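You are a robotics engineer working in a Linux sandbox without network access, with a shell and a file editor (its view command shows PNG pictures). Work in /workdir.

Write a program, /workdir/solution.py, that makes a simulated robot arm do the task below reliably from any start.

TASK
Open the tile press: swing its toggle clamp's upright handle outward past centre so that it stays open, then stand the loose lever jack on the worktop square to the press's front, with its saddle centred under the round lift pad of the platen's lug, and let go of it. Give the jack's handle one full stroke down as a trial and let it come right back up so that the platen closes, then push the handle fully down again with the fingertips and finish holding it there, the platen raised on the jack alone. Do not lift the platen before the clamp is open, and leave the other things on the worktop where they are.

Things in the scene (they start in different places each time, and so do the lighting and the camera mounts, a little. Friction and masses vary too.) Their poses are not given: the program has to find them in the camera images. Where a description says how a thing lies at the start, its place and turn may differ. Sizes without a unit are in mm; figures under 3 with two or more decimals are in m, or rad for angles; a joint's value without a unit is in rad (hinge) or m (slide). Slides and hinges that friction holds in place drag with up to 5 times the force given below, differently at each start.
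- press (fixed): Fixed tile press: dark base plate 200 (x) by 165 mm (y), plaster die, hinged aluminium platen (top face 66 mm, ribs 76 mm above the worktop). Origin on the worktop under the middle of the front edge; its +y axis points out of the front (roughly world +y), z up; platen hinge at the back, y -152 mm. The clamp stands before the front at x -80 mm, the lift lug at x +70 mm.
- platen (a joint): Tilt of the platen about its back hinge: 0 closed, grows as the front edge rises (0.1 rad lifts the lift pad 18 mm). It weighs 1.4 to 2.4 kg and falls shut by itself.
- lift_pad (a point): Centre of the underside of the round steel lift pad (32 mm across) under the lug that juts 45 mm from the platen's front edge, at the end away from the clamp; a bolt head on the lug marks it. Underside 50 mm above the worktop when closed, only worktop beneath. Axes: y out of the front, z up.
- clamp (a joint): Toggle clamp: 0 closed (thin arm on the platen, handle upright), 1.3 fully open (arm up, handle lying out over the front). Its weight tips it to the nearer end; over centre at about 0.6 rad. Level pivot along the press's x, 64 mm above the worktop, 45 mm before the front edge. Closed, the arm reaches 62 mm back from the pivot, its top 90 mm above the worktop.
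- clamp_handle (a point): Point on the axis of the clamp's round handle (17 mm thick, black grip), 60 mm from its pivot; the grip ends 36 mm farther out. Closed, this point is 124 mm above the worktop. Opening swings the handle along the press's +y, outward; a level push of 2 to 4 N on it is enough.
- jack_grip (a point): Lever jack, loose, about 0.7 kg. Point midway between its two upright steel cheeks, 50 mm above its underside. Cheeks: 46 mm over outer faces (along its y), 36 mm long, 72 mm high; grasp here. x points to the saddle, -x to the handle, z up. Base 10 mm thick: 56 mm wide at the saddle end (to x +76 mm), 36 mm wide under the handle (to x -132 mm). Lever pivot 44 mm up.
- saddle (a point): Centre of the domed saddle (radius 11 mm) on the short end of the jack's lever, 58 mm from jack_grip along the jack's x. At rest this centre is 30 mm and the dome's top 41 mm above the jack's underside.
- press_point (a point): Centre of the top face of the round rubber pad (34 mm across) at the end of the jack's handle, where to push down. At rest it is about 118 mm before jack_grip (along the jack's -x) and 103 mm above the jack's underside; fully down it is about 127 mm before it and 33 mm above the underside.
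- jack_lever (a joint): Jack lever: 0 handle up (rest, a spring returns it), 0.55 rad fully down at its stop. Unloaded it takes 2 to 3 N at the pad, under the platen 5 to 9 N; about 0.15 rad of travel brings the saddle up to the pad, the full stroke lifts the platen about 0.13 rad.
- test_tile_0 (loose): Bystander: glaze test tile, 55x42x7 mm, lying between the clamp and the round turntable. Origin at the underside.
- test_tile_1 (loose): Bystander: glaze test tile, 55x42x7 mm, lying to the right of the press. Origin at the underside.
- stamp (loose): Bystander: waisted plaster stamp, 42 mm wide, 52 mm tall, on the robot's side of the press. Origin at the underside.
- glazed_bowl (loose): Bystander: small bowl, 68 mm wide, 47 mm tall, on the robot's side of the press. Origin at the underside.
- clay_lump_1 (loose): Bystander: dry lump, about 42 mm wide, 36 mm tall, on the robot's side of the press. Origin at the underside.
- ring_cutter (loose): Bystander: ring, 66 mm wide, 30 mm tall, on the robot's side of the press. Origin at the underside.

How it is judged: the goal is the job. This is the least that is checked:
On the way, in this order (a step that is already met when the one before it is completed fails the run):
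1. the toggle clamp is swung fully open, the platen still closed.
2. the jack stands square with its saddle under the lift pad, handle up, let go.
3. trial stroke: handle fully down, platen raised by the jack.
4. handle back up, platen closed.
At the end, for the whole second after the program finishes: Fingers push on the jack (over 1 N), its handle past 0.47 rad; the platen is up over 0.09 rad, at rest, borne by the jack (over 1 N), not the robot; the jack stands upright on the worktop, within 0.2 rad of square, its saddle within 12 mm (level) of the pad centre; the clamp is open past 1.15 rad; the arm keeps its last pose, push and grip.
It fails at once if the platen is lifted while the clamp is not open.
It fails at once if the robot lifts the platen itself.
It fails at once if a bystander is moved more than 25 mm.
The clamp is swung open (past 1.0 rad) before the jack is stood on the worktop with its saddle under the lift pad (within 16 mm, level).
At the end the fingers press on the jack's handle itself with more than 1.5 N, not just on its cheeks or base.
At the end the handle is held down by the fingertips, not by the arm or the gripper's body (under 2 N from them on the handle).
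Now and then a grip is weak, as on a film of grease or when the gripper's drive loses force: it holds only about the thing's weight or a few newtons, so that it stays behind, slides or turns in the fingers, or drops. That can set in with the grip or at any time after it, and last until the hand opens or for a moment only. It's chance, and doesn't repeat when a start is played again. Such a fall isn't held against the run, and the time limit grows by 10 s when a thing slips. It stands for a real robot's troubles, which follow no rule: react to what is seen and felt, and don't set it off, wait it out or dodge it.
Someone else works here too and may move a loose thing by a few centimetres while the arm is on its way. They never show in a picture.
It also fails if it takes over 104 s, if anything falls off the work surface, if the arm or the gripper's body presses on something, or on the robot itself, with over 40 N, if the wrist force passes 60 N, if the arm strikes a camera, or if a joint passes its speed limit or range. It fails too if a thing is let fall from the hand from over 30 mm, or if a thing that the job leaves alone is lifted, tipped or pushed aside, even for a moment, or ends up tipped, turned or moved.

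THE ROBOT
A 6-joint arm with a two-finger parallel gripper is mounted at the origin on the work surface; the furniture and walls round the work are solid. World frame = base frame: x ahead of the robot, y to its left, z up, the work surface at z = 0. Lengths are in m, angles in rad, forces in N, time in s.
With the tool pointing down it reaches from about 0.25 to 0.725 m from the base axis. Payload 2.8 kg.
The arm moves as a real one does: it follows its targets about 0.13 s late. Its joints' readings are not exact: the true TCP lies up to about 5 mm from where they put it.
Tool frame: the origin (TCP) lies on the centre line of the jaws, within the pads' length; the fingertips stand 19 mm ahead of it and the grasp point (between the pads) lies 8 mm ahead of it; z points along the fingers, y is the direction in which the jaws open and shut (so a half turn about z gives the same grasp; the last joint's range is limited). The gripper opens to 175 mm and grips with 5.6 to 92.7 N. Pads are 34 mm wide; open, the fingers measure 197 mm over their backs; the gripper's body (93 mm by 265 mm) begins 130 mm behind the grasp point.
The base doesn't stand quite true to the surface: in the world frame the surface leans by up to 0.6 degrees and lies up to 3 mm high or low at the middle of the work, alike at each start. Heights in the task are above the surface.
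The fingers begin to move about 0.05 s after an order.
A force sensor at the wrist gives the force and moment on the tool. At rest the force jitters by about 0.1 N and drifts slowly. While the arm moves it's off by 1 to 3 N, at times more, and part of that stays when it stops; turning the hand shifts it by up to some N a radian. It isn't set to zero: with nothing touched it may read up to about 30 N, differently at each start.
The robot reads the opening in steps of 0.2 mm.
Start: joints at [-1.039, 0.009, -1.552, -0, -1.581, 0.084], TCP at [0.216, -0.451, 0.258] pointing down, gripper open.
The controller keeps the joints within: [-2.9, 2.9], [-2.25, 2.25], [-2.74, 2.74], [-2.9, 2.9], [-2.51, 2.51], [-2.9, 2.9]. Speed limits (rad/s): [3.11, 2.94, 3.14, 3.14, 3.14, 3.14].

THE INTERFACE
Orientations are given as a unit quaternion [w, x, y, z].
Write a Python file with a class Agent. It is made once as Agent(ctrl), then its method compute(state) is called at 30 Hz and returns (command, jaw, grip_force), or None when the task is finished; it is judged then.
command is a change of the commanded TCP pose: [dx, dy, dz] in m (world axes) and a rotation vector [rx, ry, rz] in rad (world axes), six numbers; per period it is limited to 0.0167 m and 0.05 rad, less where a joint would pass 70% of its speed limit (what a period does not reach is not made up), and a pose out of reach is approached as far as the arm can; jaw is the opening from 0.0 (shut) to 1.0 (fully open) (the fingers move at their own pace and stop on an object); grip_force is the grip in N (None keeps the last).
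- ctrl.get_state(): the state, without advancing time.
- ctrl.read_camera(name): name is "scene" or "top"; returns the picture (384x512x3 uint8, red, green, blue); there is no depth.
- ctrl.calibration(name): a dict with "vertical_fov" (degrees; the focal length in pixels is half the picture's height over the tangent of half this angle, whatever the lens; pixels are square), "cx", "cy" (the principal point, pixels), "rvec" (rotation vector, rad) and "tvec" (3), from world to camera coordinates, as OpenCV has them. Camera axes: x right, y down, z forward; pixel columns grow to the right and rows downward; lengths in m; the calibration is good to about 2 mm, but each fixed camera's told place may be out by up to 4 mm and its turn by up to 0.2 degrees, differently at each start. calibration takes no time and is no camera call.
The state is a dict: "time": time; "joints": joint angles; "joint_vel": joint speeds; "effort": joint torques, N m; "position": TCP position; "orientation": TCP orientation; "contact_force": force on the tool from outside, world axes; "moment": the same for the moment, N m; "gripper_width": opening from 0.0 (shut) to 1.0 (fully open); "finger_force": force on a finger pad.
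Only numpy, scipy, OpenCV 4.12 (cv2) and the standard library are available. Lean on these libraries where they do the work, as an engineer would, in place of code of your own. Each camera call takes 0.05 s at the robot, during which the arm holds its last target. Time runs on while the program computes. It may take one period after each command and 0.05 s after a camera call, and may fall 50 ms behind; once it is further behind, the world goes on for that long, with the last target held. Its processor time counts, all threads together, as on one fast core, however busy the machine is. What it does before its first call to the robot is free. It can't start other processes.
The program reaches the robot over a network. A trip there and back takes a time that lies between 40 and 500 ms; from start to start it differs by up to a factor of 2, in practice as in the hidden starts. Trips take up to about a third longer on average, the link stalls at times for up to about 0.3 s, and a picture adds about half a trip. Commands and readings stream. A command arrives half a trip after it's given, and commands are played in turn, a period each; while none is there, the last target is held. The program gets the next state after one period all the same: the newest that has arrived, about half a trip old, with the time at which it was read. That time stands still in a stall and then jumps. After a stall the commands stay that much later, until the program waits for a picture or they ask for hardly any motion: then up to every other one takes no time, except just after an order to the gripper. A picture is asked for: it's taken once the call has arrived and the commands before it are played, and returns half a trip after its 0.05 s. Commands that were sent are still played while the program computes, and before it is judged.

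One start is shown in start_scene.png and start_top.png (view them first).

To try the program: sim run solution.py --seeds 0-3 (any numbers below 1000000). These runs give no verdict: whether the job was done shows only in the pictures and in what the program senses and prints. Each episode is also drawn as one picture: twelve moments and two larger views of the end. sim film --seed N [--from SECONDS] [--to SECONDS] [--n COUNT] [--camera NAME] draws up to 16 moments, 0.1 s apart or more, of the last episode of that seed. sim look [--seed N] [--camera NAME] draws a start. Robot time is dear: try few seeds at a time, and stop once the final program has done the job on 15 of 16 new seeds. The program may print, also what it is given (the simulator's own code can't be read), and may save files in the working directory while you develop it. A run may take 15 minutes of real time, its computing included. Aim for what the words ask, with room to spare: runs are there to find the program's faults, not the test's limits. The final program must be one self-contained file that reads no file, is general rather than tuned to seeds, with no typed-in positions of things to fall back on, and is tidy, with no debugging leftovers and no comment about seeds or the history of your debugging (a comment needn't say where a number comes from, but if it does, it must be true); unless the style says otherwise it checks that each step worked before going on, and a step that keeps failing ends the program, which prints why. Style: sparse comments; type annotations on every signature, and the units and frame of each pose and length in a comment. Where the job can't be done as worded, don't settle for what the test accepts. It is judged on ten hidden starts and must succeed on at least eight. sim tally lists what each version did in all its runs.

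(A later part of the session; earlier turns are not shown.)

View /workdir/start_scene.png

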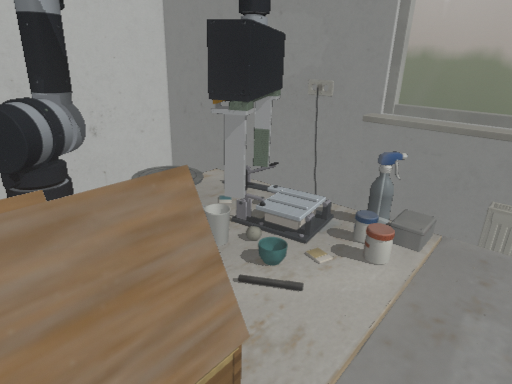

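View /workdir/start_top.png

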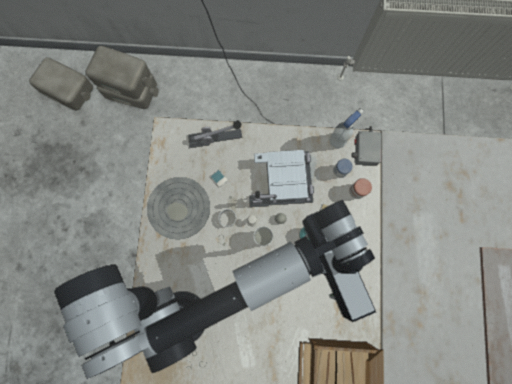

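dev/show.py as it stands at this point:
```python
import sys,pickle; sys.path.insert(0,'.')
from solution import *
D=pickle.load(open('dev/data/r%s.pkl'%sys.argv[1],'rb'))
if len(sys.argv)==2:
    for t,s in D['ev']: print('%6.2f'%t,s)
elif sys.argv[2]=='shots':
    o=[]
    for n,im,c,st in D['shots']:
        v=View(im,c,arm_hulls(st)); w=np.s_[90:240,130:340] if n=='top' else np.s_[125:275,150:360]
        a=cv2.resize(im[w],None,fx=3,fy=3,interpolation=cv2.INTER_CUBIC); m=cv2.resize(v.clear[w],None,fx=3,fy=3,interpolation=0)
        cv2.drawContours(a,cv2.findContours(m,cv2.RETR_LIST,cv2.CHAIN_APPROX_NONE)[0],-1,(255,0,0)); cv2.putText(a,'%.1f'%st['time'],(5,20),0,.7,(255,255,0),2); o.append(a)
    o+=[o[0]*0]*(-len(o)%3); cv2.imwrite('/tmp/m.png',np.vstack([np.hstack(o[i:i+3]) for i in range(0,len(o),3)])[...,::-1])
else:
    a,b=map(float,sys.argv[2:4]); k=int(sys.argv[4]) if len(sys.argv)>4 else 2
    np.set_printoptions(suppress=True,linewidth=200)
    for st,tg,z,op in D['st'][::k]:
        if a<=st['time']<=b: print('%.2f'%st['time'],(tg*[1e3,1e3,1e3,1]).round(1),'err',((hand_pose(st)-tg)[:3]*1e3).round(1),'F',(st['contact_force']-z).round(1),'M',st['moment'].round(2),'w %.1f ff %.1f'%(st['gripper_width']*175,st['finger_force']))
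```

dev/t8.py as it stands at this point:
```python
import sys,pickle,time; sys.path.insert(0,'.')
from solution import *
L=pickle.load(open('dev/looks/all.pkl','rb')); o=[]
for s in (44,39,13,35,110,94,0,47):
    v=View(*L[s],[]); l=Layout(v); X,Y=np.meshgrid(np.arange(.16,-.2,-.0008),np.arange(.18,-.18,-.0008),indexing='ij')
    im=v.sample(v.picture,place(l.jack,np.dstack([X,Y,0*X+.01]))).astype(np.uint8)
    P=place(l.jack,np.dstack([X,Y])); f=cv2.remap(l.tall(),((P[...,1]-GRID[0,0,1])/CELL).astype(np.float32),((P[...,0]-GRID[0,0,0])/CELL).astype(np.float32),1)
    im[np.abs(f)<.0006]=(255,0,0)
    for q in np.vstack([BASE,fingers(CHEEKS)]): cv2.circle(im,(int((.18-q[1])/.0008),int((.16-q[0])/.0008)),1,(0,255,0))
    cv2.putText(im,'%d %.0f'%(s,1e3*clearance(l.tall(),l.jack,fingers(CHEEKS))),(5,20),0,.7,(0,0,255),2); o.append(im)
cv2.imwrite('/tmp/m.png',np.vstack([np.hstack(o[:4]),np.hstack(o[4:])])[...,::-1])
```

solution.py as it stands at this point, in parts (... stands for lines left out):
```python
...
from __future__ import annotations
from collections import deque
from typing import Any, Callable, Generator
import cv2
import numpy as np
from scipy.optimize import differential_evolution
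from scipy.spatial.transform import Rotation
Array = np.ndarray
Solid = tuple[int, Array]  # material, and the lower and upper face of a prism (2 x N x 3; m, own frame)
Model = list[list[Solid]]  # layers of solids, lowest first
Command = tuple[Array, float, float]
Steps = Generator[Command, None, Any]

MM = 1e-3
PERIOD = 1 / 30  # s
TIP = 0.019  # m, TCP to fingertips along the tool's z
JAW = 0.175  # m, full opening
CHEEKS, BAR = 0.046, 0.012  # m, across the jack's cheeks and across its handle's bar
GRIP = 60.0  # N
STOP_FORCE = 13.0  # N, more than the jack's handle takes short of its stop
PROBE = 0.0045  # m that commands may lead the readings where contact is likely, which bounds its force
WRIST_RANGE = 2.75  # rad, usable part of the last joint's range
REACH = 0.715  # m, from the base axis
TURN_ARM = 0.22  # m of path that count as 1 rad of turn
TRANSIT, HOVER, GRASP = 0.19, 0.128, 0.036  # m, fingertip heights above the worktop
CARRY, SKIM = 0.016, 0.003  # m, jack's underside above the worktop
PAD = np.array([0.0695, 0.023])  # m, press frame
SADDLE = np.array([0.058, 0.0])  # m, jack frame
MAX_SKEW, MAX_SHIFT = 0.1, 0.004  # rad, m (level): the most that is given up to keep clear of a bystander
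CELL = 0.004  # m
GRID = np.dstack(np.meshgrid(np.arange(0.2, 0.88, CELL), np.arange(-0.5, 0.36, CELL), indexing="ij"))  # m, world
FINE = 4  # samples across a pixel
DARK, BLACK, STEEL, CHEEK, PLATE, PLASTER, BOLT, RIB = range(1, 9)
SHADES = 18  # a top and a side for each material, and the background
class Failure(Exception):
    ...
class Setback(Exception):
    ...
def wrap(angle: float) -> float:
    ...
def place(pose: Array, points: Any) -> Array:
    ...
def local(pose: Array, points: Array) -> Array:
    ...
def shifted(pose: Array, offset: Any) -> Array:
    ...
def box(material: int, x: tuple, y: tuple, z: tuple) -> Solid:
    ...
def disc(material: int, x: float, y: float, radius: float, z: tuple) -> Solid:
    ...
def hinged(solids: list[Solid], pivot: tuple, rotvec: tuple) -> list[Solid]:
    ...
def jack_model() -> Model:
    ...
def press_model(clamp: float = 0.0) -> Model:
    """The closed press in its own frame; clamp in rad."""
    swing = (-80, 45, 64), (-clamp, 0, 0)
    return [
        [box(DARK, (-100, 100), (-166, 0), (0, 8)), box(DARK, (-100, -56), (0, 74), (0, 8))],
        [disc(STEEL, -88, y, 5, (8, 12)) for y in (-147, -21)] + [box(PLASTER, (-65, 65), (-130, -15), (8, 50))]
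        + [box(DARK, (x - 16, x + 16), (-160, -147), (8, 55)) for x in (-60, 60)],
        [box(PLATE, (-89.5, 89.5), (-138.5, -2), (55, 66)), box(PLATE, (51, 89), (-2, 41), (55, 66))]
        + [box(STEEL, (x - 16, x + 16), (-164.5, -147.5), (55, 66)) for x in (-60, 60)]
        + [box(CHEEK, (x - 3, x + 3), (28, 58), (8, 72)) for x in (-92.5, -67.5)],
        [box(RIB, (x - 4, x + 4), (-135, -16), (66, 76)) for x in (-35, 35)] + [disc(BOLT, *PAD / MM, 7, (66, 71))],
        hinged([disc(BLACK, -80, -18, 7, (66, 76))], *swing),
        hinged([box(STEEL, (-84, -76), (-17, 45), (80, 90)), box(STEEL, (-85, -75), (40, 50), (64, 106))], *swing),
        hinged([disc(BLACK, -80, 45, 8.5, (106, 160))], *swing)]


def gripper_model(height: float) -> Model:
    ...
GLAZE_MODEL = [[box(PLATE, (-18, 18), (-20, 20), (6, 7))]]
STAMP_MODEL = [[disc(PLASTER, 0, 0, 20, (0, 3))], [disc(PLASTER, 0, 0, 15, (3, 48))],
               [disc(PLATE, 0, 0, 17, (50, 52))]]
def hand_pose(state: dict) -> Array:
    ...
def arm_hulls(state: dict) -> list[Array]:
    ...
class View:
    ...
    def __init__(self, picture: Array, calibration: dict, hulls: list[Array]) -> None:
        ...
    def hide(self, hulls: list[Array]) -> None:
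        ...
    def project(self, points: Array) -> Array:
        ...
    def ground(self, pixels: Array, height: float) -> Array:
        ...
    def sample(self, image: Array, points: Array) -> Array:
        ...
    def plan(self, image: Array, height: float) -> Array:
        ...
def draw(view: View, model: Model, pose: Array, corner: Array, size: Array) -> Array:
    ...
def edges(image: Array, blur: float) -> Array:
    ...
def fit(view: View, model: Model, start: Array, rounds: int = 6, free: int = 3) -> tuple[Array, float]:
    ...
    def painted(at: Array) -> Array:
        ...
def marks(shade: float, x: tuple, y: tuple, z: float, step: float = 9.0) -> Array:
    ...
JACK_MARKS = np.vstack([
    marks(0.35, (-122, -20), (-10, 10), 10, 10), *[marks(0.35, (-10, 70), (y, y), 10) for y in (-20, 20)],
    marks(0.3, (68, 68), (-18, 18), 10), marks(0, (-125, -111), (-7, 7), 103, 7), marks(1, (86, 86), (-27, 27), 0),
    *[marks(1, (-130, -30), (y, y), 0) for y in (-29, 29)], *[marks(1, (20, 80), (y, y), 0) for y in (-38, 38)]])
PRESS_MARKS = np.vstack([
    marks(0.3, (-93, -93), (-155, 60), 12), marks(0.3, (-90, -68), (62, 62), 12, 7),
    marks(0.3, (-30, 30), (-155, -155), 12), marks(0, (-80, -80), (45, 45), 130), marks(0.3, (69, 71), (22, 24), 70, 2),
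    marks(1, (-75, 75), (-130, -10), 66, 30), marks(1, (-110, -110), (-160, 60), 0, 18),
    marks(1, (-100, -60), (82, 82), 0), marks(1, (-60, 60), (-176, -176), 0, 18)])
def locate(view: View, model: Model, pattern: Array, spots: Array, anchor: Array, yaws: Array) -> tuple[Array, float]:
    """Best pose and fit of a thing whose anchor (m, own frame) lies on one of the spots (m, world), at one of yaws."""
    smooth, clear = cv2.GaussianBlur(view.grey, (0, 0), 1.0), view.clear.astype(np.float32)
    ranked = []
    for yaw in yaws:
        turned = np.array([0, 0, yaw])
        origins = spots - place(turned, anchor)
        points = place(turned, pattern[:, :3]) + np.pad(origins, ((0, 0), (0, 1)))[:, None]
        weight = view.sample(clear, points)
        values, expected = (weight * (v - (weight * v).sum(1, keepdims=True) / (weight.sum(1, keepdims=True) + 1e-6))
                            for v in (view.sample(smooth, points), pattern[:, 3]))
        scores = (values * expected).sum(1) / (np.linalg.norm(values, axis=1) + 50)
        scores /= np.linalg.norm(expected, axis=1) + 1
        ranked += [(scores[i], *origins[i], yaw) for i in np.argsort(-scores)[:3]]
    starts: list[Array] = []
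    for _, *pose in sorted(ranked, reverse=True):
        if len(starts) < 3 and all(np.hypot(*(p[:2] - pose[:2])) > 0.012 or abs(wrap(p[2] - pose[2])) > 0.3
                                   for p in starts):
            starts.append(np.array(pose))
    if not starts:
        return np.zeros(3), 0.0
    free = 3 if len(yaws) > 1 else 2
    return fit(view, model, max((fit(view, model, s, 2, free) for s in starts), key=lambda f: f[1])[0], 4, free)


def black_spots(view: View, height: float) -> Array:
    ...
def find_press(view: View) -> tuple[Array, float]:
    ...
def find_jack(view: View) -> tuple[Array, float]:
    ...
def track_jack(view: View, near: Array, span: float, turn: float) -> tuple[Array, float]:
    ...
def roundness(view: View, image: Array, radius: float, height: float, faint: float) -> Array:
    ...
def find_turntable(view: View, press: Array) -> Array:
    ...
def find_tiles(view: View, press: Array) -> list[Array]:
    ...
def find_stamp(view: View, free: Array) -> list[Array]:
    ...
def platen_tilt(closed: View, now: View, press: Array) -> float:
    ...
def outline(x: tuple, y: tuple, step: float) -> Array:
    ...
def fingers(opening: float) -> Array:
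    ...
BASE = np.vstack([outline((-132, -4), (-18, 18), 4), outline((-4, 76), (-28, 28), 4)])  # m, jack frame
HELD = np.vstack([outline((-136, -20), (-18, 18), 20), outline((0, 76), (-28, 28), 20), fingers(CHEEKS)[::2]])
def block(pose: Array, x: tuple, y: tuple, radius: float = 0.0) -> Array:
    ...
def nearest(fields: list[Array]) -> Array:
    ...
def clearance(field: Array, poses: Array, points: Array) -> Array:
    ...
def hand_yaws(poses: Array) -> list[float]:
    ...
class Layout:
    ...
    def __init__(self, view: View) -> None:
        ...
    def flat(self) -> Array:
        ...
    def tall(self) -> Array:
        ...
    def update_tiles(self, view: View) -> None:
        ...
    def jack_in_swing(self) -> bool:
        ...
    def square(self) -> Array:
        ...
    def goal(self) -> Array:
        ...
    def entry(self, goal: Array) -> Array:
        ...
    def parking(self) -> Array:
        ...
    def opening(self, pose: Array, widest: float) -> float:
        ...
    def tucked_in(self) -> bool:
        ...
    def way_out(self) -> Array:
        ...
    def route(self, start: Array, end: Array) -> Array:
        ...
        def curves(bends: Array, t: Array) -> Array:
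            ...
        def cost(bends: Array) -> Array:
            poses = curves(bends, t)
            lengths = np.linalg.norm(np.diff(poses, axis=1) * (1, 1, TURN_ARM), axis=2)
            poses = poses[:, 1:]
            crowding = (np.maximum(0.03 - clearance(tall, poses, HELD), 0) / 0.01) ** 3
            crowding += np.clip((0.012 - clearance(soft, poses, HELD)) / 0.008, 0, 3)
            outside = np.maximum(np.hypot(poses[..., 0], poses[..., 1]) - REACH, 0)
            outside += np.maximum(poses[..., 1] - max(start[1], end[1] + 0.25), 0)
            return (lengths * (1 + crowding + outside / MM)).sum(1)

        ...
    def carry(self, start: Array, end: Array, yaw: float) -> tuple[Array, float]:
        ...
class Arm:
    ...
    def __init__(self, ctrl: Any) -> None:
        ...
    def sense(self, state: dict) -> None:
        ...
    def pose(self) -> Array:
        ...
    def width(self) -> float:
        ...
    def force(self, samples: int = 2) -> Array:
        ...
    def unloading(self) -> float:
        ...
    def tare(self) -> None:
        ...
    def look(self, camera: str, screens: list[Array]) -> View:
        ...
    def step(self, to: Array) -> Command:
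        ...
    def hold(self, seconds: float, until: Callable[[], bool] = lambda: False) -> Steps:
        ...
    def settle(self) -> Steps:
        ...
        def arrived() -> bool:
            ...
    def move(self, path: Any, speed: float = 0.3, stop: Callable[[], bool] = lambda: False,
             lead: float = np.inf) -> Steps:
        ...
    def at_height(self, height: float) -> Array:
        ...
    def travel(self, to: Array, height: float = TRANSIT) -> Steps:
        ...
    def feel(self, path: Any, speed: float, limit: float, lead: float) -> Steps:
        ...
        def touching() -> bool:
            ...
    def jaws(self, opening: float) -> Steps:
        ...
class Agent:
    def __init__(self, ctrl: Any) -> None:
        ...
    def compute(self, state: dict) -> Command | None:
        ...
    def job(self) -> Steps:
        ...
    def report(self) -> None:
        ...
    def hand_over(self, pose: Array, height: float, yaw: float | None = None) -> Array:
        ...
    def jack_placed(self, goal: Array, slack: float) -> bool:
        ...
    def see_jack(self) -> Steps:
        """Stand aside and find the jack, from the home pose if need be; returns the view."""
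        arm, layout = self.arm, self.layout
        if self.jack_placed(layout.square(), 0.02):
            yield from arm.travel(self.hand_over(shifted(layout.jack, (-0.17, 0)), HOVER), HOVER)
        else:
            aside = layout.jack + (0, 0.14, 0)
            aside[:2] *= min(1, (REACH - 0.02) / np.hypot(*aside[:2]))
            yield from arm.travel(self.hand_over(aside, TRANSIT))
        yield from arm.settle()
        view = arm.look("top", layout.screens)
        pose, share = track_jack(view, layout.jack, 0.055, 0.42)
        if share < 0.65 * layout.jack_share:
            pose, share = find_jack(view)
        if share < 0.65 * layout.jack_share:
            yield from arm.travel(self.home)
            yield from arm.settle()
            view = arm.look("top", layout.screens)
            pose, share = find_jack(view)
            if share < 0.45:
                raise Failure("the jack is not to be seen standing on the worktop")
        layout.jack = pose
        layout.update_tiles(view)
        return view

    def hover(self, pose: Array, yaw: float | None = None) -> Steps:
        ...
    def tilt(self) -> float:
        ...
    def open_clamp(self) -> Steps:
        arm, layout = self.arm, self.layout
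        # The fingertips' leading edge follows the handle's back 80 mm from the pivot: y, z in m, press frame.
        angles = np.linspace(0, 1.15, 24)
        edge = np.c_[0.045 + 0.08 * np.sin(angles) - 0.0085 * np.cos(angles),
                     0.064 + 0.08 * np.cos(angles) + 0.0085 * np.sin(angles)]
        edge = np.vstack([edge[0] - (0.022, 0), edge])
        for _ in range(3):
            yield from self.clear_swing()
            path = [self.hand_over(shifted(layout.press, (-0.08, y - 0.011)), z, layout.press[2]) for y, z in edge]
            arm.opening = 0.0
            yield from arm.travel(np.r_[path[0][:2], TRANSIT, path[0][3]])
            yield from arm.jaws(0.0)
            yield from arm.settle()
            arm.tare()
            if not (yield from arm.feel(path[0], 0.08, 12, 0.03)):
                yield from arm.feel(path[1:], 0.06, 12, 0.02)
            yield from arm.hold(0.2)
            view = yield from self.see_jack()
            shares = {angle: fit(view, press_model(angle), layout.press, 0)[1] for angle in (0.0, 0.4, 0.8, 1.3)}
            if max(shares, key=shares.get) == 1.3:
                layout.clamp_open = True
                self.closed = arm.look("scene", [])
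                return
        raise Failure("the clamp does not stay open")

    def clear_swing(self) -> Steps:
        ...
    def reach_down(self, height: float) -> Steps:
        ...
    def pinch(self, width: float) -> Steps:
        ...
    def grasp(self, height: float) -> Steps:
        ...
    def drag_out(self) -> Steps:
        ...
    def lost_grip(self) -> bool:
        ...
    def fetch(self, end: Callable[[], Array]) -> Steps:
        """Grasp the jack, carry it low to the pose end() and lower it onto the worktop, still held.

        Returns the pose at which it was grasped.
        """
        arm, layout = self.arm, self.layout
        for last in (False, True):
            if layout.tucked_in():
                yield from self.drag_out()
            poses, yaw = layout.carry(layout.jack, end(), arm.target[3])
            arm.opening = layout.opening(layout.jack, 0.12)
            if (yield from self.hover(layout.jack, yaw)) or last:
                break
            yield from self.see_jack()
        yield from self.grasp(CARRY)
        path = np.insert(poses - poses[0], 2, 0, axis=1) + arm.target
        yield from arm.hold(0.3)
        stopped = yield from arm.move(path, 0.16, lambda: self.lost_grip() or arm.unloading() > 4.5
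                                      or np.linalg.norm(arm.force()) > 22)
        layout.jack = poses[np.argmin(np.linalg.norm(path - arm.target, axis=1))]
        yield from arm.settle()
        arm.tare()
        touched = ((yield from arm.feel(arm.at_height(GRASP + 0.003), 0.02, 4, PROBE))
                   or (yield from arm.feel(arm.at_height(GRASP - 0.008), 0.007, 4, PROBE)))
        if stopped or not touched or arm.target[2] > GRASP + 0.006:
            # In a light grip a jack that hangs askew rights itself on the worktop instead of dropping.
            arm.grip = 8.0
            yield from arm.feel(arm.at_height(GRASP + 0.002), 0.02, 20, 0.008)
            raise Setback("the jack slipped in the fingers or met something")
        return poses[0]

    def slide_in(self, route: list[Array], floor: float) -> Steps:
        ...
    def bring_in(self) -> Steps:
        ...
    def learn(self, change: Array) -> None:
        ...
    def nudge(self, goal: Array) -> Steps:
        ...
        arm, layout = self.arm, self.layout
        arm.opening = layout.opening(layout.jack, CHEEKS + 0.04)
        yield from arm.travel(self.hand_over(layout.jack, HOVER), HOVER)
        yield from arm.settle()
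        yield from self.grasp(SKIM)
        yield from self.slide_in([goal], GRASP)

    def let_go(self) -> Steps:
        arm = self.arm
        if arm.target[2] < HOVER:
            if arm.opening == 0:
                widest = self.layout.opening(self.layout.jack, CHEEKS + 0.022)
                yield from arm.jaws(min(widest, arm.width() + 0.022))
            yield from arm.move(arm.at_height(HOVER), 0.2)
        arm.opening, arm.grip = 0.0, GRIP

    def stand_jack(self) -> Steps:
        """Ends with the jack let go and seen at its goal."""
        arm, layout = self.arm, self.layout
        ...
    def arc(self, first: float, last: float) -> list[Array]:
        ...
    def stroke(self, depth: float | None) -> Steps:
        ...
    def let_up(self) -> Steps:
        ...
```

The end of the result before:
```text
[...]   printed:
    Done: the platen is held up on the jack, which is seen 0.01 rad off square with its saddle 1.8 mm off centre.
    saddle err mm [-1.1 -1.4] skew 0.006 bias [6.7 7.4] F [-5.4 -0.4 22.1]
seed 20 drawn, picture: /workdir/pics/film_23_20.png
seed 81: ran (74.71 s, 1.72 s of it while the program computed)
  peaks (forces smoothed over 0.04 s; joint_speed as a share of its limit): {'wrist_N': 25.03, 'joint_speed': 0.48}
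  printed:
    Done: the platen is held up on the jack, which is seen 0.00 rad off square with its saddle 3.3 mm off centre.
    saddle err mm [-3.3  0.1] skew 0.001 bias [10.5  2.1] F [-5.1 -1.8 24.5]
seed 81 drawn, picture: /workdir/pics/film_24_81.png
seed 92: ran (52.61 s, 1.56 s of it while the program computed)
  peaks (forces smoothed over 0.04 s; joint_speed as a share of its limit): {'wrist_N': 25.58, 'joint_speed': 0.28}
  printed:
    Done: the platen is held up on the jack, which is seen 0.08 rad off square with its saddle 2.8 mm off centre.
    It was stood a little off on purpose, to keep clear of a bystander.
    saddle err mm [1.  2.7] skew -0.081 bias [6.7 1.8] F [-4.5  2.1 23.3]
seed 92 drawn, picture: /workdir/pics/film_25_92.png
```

```bash
cd /workdir; cat > dev/t11.py <<'E'
import sys,pickle,glob; sys.path.insert(0,'.')
from solution import *
o=[]
for s in sys.argv[1:]:
    D=pickle.load(open('dev/data/r%s.pkl'%s,'rb'))
    if not D.get('press'): continue
    p=D['press'][0]; S=[x for x in D['shots'] if x[0]=='top']
    T=[View(im,c,arm_hulls(st)) for n,im,c,st in S]
    print(s,end=' ')
    for t in (T[0],T[1],T[-1]): print([round(fit(t,press_model(a)[-1:],p,0)[1],2) for a in (.8,1.05,1.3)],end=' ')
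    a,b=find_tiles(T[0],p),find_tiles(T[-1],p)
    print('tile moved',[((place(x,(-.0095,0))-place(y,(-.0095,0)))*1e3).round(1) for x,y in zip(a,b)],[round(wrap(4*(x[2]-y[2]))/4,2) for x,y in zip(a,b)])
    X,Y=np.meshgrid(np.arange(.13,-.24,-.0012),np.arange(.33,-.06,-.0012),indexing='ij')
    A,B=(t.sample(t.picture,place(p,np.dstack([X,Y,0*X+.007]))) for t in (T[0],T[-1]))
    im=np.vstack([B,np.clip(128+2*(B-A),0,255)]).astype(np.uint8); cv2.putText(im,s,(5,20),0,.7,(255,255,0),2); o.append(im)
o+=[o[0]*0]*(-len(o)%6)
cv2.imwrite('/tmp/m.png',np.vstack([np.hstack(o[i:i+6]) for i in range(0,len(o),6)])[...,::-1])
E
python3 dev/t11.py 0 4 20 23 24 44 46 47 62 81 92
```

View /tmp/m.png

```text
0 [0.01, 0.0, 0.02] [0.04, 0.65, 0.65] [0.06, 0.62, 0.6] tile moved [array([ 0.5, -0.9])] [np.float64(-0.01)]
4 [0.03, -0.0, 0.1] [0.16, 0.74, 0.63] [0.16, 0.74, 0.62] tile moved [array([-0.9, -0.2])] [np.float64(0.07)]
20 [0.06, 0.04, 0.03] [0.03, 0.68, 0.72] [0.03, 0.69, 0.71] tile moved [array([-1.4,  0.7])] [np.float64(-0.02)]
23 [0.01, 0.15, 0.07] [0.14, 0.74, 0.65] [0.14, 0.74, 0.65] tile moved [array([-0. ,  0.1])] [np.float64(-0.0)]
24 [0.1, 0.0, 0.04] [0.27, 0.83, 0.66] [0.27, 0.82, 0.65] tile moved [array([-1.3, -1.3])] [np.float64(0.08)]
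44 [0.13, -0.01, -0.01] [0.15, 0.71, 0.67] [0.14, 0.71, 0.67] tile moved [array([ 1.2, -0.5])] [np.float64(-0.05)]
46 [0.01, 0.05, 0.01] [0.27, 0.84, 0.54] [0.27, 0.84, 0.54] tile moved [array([ 0. , -0.4])] [np.float64(-0.01)]
47 [0.07, 0.04, 0.13] [0.06, 0.03, 0.13] [0.05, 0.64, 0.73] tile moved [array([ 0., -0.])] [np.float64(0.02)]
62 [0.06, 0.02, 0.1] [0.24, 0.81, 0.68] [0.24, 0.81, 0.66] tile moved [array([ 1.5, -0.3])] [np.float64(0.15)]
81 [0.02, 0.04, 0.01] [0.0, -0.02, 0.03] [0.17, 0.63, 0.6] tile moved [] []
92 [0.03, 0.01, 0.02] [0.21, 0.82, 0.64] [0.26, 0.87, 0.61] tile moved [array([ 1.4, -2.5])] [np.float64(-0.07)]
```

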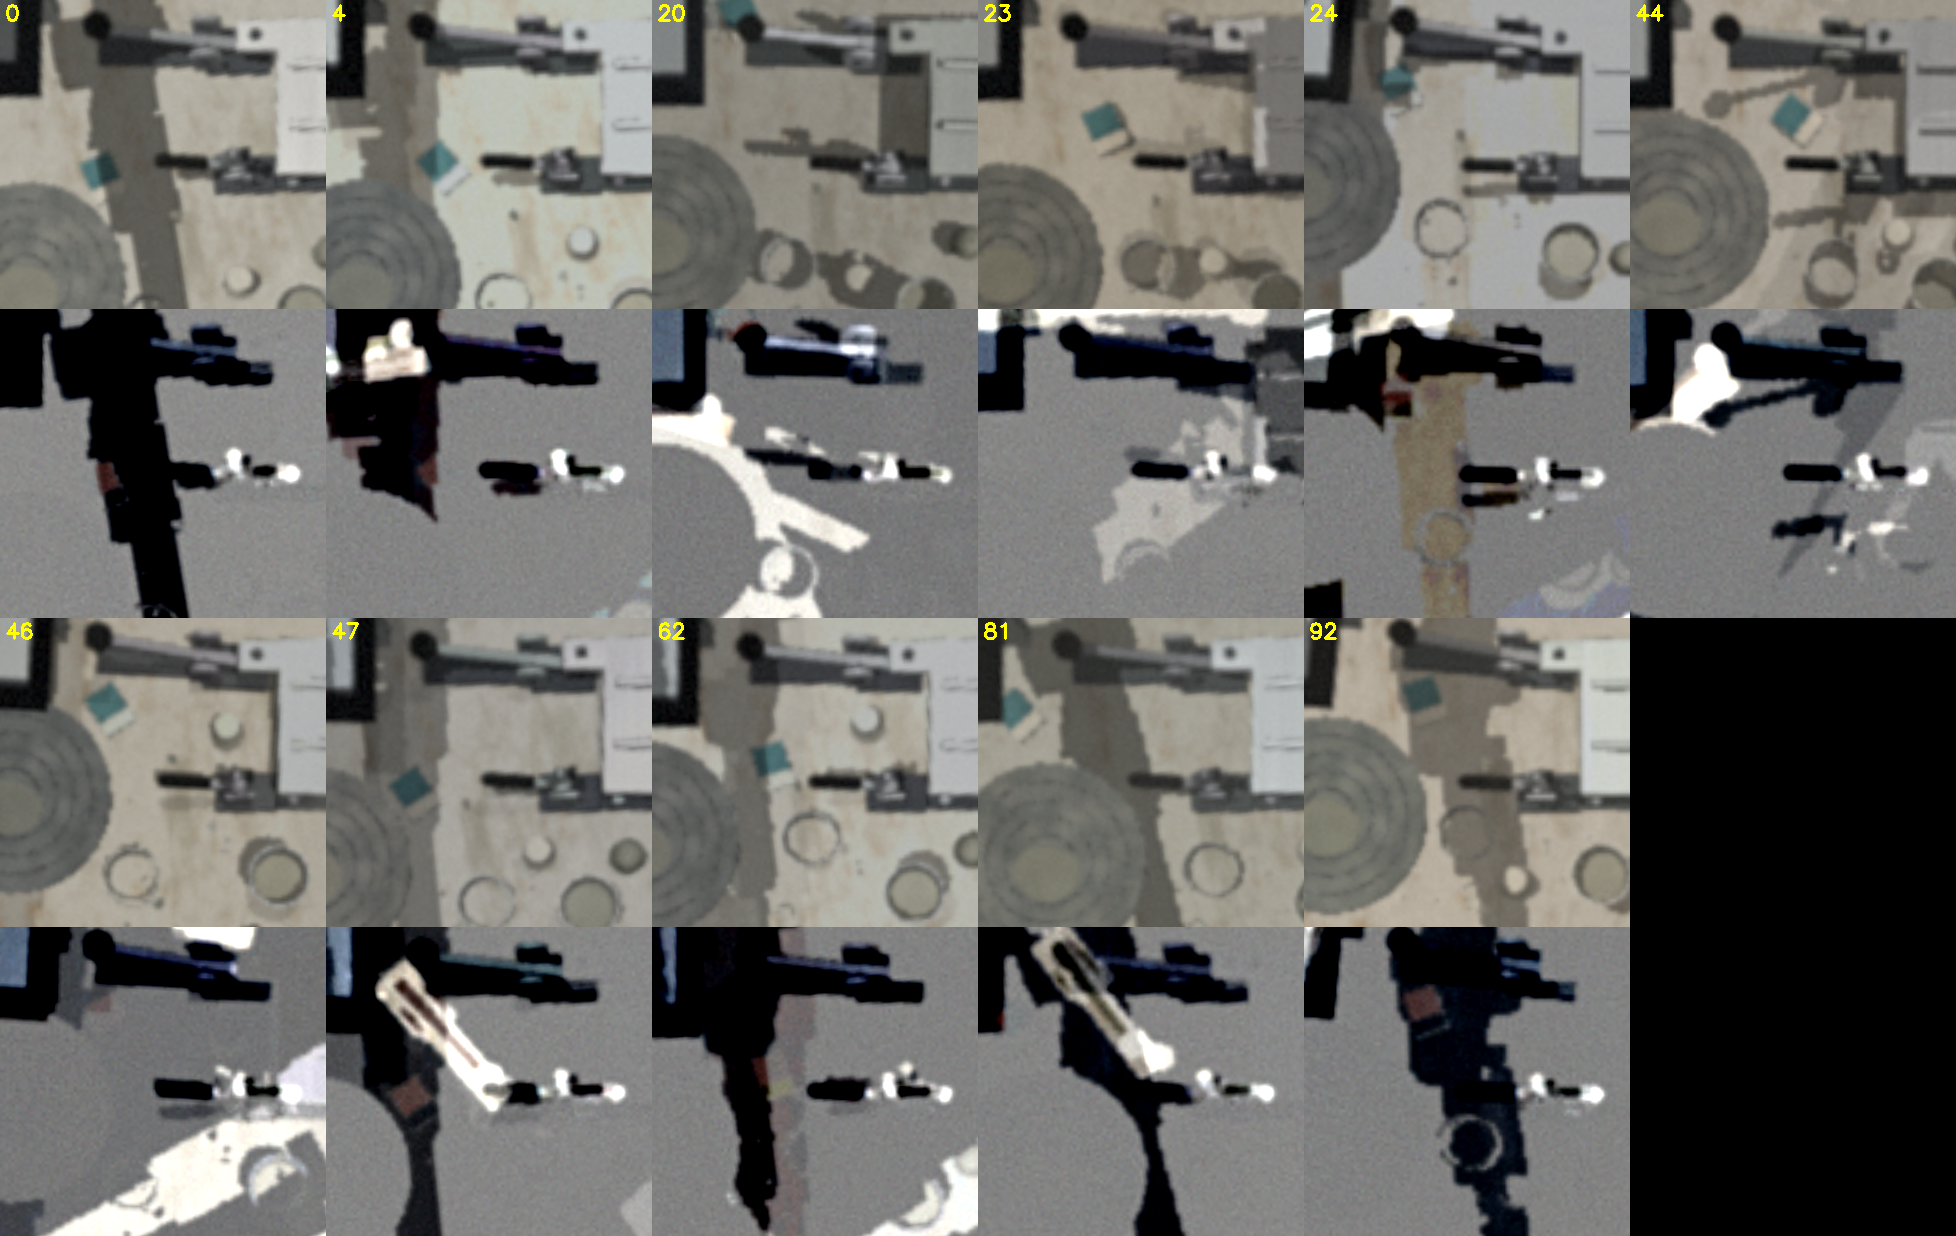

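```bash
cd /workdir; cat > dev/t12.py <<'E'
import sys,pickle,glob; sys.path.insert(0,'.')
from solution import *
o=[]
for s in sys.argv[1:]:
    D=pickle.load(open('dev/data/r%s.pkl'%s,'rb')); p=D['press'][0]
    n,im,c,st=[x for x in D['shots'] if x[0]=='scene' and x[3]['position'][2]>.1][0]
    m=press_model(1.3)[:4]
    _,dx,dy=max((fit(View(im,dict(c,cx=c['cx']+dx,cy=c['cy']+dy),[]),m,p,0)[1],dx,dy) for dx in np.arange(-3,3.1,.5) for dy in np.arange(-3,3.1,.5))
    v=View(im,dict(c,cx=c['cx']+dx,cy=c['cy']+dy),[]); A=np.arange(.9,1.5,.025)
    def line(a): return place(p,np.array([[(-.08,.045+r*np.sin(a),.064+r*np.cos(a)) for r in np.arange(.055,.088,.003)]]))
    d=np.array([v.sample(cv2.GaussianBlur(v.grey,(0,0),1),line(a)).mean() for a in A]); print(s,'angle %.2f'%A[d.argmin()],dx,dy)
    u=v.project(line(1.2))[0,0].astype(int)-(25,28); a=cv2.resize(im[u[1]:u[1]+50,u[0]:u[0]+55],None,fx=7,fy=7,interpolation=cv2.INTER_CUBIC); a=cv2.convertScaleAbs(a,alpha=1.5)
    for k,col in ((1.05,(255,0,0)),(1.3,(0,255,0))): cv2.polylines(a,[((v.project(line(k))[0]-u+.5)*7).astype(np.int32)],False,col,2)
    o.append(a)
o+=[o[0]*0]*(-len(o)%4)
cv2.imwrite('/tmp/m.png',np.vstack([np.hstack(o[i:i+4]) for i in range(0,len(o),4)])[...,::-1])
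E
python3 dev/t12.py 0 4 20 23 24 44 46 47 62 81 92
```

View /tmp/m.png

```text
0 angle 1.28 0.5 0.5
4 angle 1.33 0.5 0.0
20 angle 1.30 -0.5 -1.0
23 angle 1.30 -1.0 -0.5
24 angle 1.30 1.5 2.0
44 angle 1.30 0.0 -0.5
46 angle 1.28 -0.5 2.0
47 angle 1.30 -0.5 0.5
62 angle 1.30 2.0 0.0
81 angle 1.30 1.5 1.5
92 angle 1.30 1.0 -0.5
```

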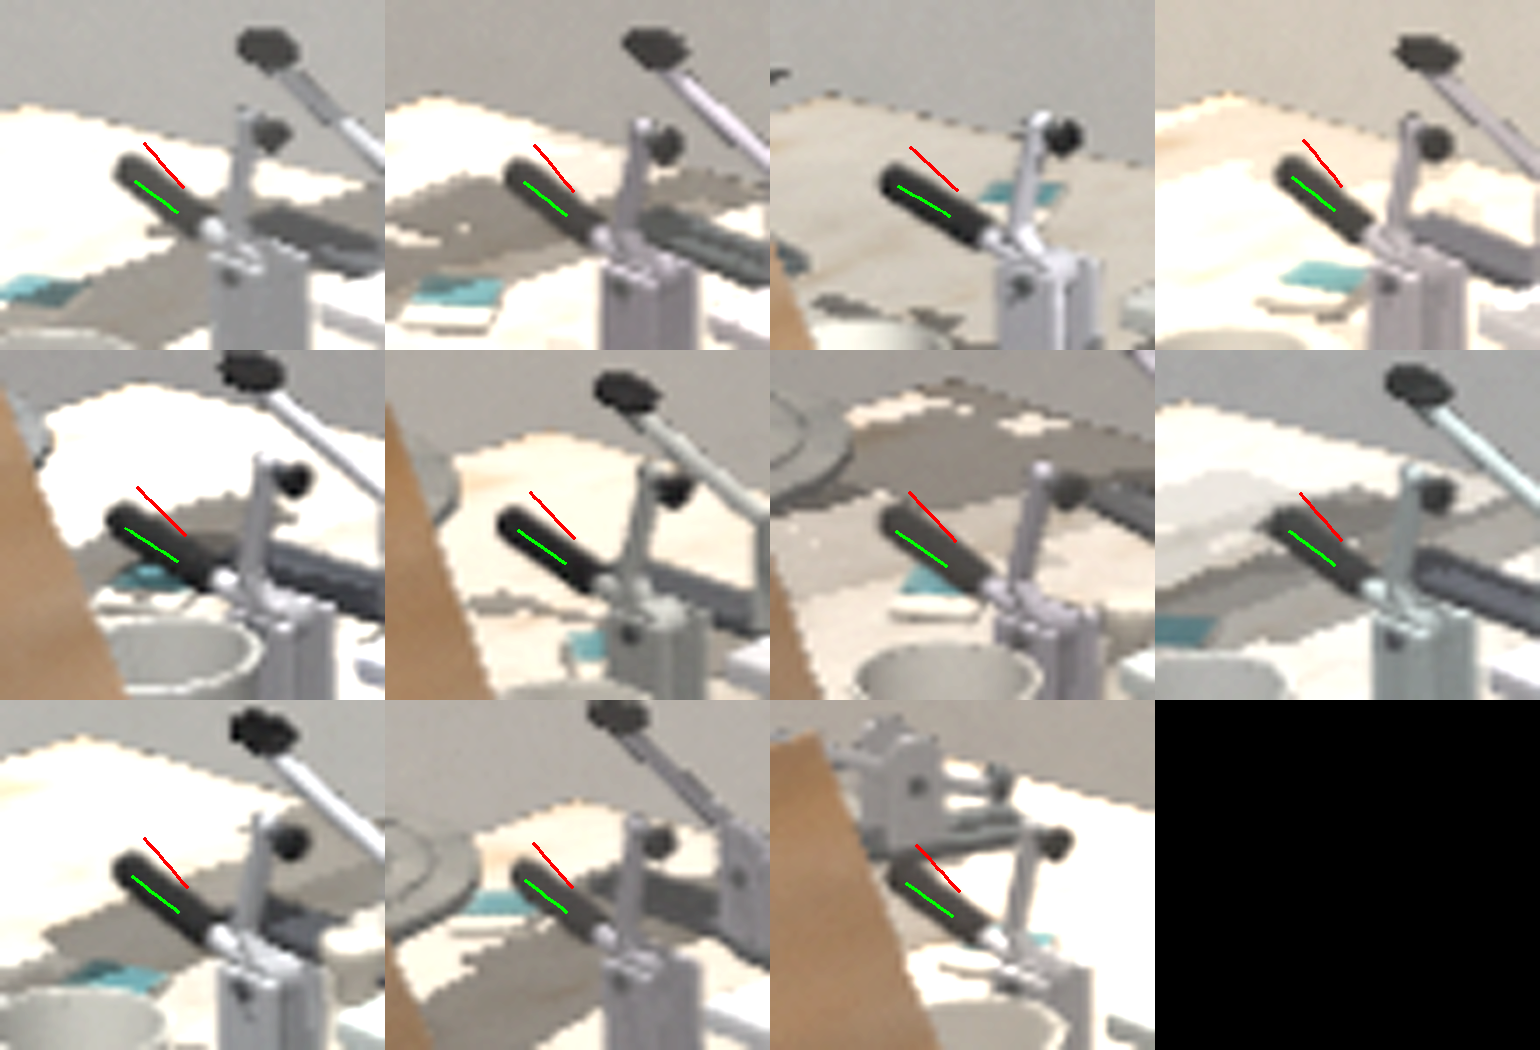

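```bash
cd /workdir; python3 - <<'E'
s=open('solution.py').read()
def rep(a,b):
    global s
    assert s.count(a)==1,(s.count(a),a); s=s.replace(a,b)
rep('''            shares = {angle: fit(view, press_model(angle), layout.press, 0)[1] for angle in (0.0, 0.4, 0.8, 1.3)}
            if max(shares, key=shares.get) == 1.3:
''','''            if fit(view, press_model(1.2)[-1:], layout.press, 0)[1] > 0.38:
''')
rep('''    """The closed press in its own frame; clamp in rad."""''','''    """The closed press in its own frame, the clamp at an angle (rad); the last layer is the clamp's grip."""''')
rep('''        yield from self.grasp(CARRY)
        path = np.insert(poses - poses[0], 2, 0, axis=1) + arm.target
''','''        # The jack only skims the worktop until its saddle is out from under the lug.
        lifts = np.maximum.accumulate(np.interp(clearance(layout.lug, poses, SADDLE[None]), (0.016, 0.028), (SKIM, CARRY)))
        yield from self.grasp(lifts[0])
        path = np.insert(poses - poses[0], 2, lifts - lifts[0], axis=1) + arm.target
''')
rep("CARRY, SKIM = 0.016, 0.003 ","CARRY, SKIM = 0.016, 0.0035 ")
rep("STOP_FORCE = 13.0","STOP_FORCE = 14.0")
rep('''    def let_go(self) -> Steps:
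        arm = self.arm
        if arm.target[2] < HOVER:
            if arm.opening == 0:
                widest = self.layout.opening(self.layout.jack, CHEEKS + 0.022)
                yield from arm.jaws(min(widest, arm.width() + 0.022))
''','''    def let_go(self, widest: float = CHEEKS + 0.022) -> Steps:
        """Open to at most widest (m), rise clear of the jack and shut the fingers."""
        arm = self.arm
        if arm.target[2] < HOVER:
            if arm.opening == 0:
                yield from arm.jaws(min(widest, self.layout.opening(self.layout.jack, CHEEKS + 0.022)))
''')
rep('''            yield from arm.settle()
            yield from self.let_go()
        yield from self.see_jack()''','''            yield from arm.settle()
            yield from self.let_go(BAR + 0.026)
        yield from self.see_jack()''')
rep('''        layout.jack = pose
        layout.update_tiles(view)
''','''        layout.jack = pose
        if not in_place:
            layout.update_tiles(view)
''')
rep('''        if self.jack_placed(layout.square(), 0.02):
''','''        in_place = self.jack_placed(layout.square(), 0.02)
        if in_place:
''')
rep('''    smooth, clear = cv2.GaussianBlur''','''    if not len(spots):
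        return np.zeros(3), 0.0
    smooth, clear = cv2.GaussianBlur''')
rep('''    if not starts:
        return np.zeros(3), 0.0
''','')
rep('''            outside = np.maximum(np.hypot(poses[..., 0], poses[..., 1]) - REACH, 0)
''','''            radius = np.hypot(poses[..., 0], poses[..., 1])
            outside = np.maximum(radius - REACH, 0) + 0.03 * np.maximum(radius - REACH + 0.04, 0)
''')
open('solution.py','w').write(s)
E
cat solution.py dev/wrap_tail.py > dev/inject.py; cat >> dev/inject.py <<'E'
_si=_A.slide_in; _n=[0]
def _slide(s,route,floor):
    _n[0]+=1
    if _n[0]==1: route=route[:-1]+[shifted(route[-1],(-.022,.004))]
    if _n[0]==2: route=route[:-1]+[shifted(route[-1],(-.005,.006))+(0,0,.05)]
    yield from _si(s,route,floor)
_A.slide_in=_slide
E
sim run dev/inject.py --seeds 8; mv dev/data/last.pkl dev/data/r8.pkl; python3 dev/show.py 8 | grep -v 'goal\|carry\|pinch\|reach_d' | sed -n 14,90p
```

```text
seed 8: ran (86.35 s, 2.24 s of it while the program computed)
  peaks (forces smoothed over 0.04 s; joint_speed as a share of its limit): {'wrist_N': 25.17, 'joint_speed': 0.23}; upsets: ['jack was moved 16 mm at 11.3 s']
  printed:
    Done: the platen is held up on the jack, which is seen 0.00 rad off square with its saddle 1.0 mm off centre.
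    saddle err mm [-1.  -0.1] skew 0.004 bias [5.7 1.8] F [-4.3 -1.1 22.7]
seed 8 drawn, picture: /workdir/pics/film_26_8.png
1 run
  9.68 > hover
 12.44 track_jack [ 0.633  -0.0692 -2.0963] 0.8724 cpu 0.20
 12.44 bias [0.0039 0.0015]
 13.11 < hover False [ 0.6277 -0.081   0.128   1.0479] F [0.4 0.7 0.2]
 13.11 > see_jack
 15.00 track_jack [ 0.6326 -0.0699 -2.0943] 0.8645 cpu 0.28
 15.00 < see_jack  [0.6277 0.059  0.19   1.0479] F [ 0.2  0.6 -0. ]
 15.00 > hover
 17.52 track_jack [ 0.6333 -0.0693 -2.1006] 0.8647 cpu 0.21
 17.52 bias [0.0028 0.0017]
 18.05 < hover True [ 0.6355 -0.0682  0.128   1.0473] F [0.3 0.9 0. ]
 18.05 > grasp
 24.29 < grasp  [ 0.6355 -0.0682  0.052   1.0473] F [ 0.   0.1 -0.1]
 28.79 < fetch  [ 0.607  -0.0817  0.0362  1.6615] F [-2.9 -0.1 15.7]
 28.79 track_jack [ 0.6023 -0.0806 -1.4802] 0.8359 cpu 0.07
 28.79 bias [0.0053 0.0017]
 30.17 > slide_in
 32.90 < slide_in  [ 0.6157 -0.1168  0.0362  1.6615] F [-0.  -0.2 -0.2]
 32.90 < bring_in  [ 0.6157 -0.1168  0.0362  1.6615] F [-0.  -0.2 -0.2]
 32.90 > let_go
 34.10 < let_go  [ 0.6157 -0.1168  0.128   1.6615] F [-0.3 -1.2  7.2]
 34.10 > see_jack
 36.09 track_jack [ 0.6099 -0.1171 -1.4794] 0.8281 cpu 0.31
 36.09 < see_jack  [0.6163 0.026  0.19   1.6614] F [ 0.1 -0.3  6.4]
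 36.09 bias [0.0057 0.0017]
 36.09 > bring_in
 36.09 > fetch
 36.09 > hover
 38.41 track_jack [ 0.6097 -0.117  -1.4834] 0.8424 cpu 0.27
 38.41 < hover True [ 0.6156 -0.1153  0.128   1.6622] F [ 0.2 -0.   6.6]
 38.41 > grasp
 45.01 < grasp  [ 0.6156 -0.1153  0.0395  1.6622] F [ 0.1 -0.1 -0. ]
 49.40 < fetch  [ 0.6098 -0.0818  0.0417  1.6611] F [-0.6 -1.2 10.1]
 49.40 track_jack [ 0.6058 -0.0835 -1.4802] 0.7557 cpu 0.07
 49.40 bias [0.004  0.0016]
 50.53 > slide_in
 54.03 < slide_in  [ 0.6186 -0.1307  0.0417  1.7111] F [-0.2 -0.1 -0.1]
 54.03 < bring_in  [ 0.6186 -0.1307  0.0417  1.7111] F [-0.2 -0.1 -0.1]
 54.03 > let_go
 55.18 < let_go  [ 0.6186 -0.1307  0.128   1.7111] F [0.1 0.  6.7]
 55.18 > see_jack
 56.74 track_jack [ 0.6132 -0.1336 -1.4275] 0.8531 cpu 0.27
 56.74 < see_jack  [0.5948 0.0375 0.128  1.7114] F [-0.1 -0.1  6.4]
 56.74 bias [0.0056 0.0018]
 56.74 > nudge
 58.48 > grasp
 64.58 < grasp  [ 0.6188 -0.1317  0.0395  1.7141] F [-0.1  0.  -0. ]
 64.58 > slide_in
 66.62 < slide_in  [ 0.6147 -0.1361  0.036   1.6614] F [0.1 0.1 0.1]
 66.62 < nudge  [ 0.6147 -0.1361  0.036   1.6614] F [0.1 0.1 0.1]
 66.62 > let_go
 67.78 < let_go  [ 0.6147 -0.1361  0.128   1.6614] F [0.6 0.1 8.1]
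 67.78 > see_jack
 69.23 track_jack [ 0.609  -0.1382 -1.4822] 0.8445 cpu 0.28
 69.23 < see_jack  [0.5993 0.0332 0.128  1.6614] F [-0.1 -0.1  6.6]
 69.23 bias [0.0057 0.0018]
 69.23 < stand_jack  [0.5993 0.0332 0.128  1.6614] F [-0.1 -0.1  6.6]
 69.23 > stroke
 75.81 platen_tilt 0.13 cpu 0.02
 75.81 < stroke 0.0352 [ 0.6032 -0.0073  0.0321  1.6594] F [-4.7 -1.2 24.9]
 75.81 > let_up
 77.61 > see_jack
 78.96 track_jack [ 0.6087 -0.137  -1.4766] 0.8424 cpu 0.28
 78.96 < see_jack  [0.5996 0.033  0.128  1.6594] F [ 0.  -0.2  0.1]
 78.96 platen_tilt 0.0 cpu 0.02
 78.96 < let_up  [0.5996 0.033  0.128  1.6594] F [ 0.  -0.2  0.1]
 78.96 > stroke
 84.62 platen_tilt 0.13 cpu 0.02
 84.62 < stroke 0.0354 [ 0.6022 -0.0062  0.0326  1.665 ] F [-4.3 -1.1 22.7]
```

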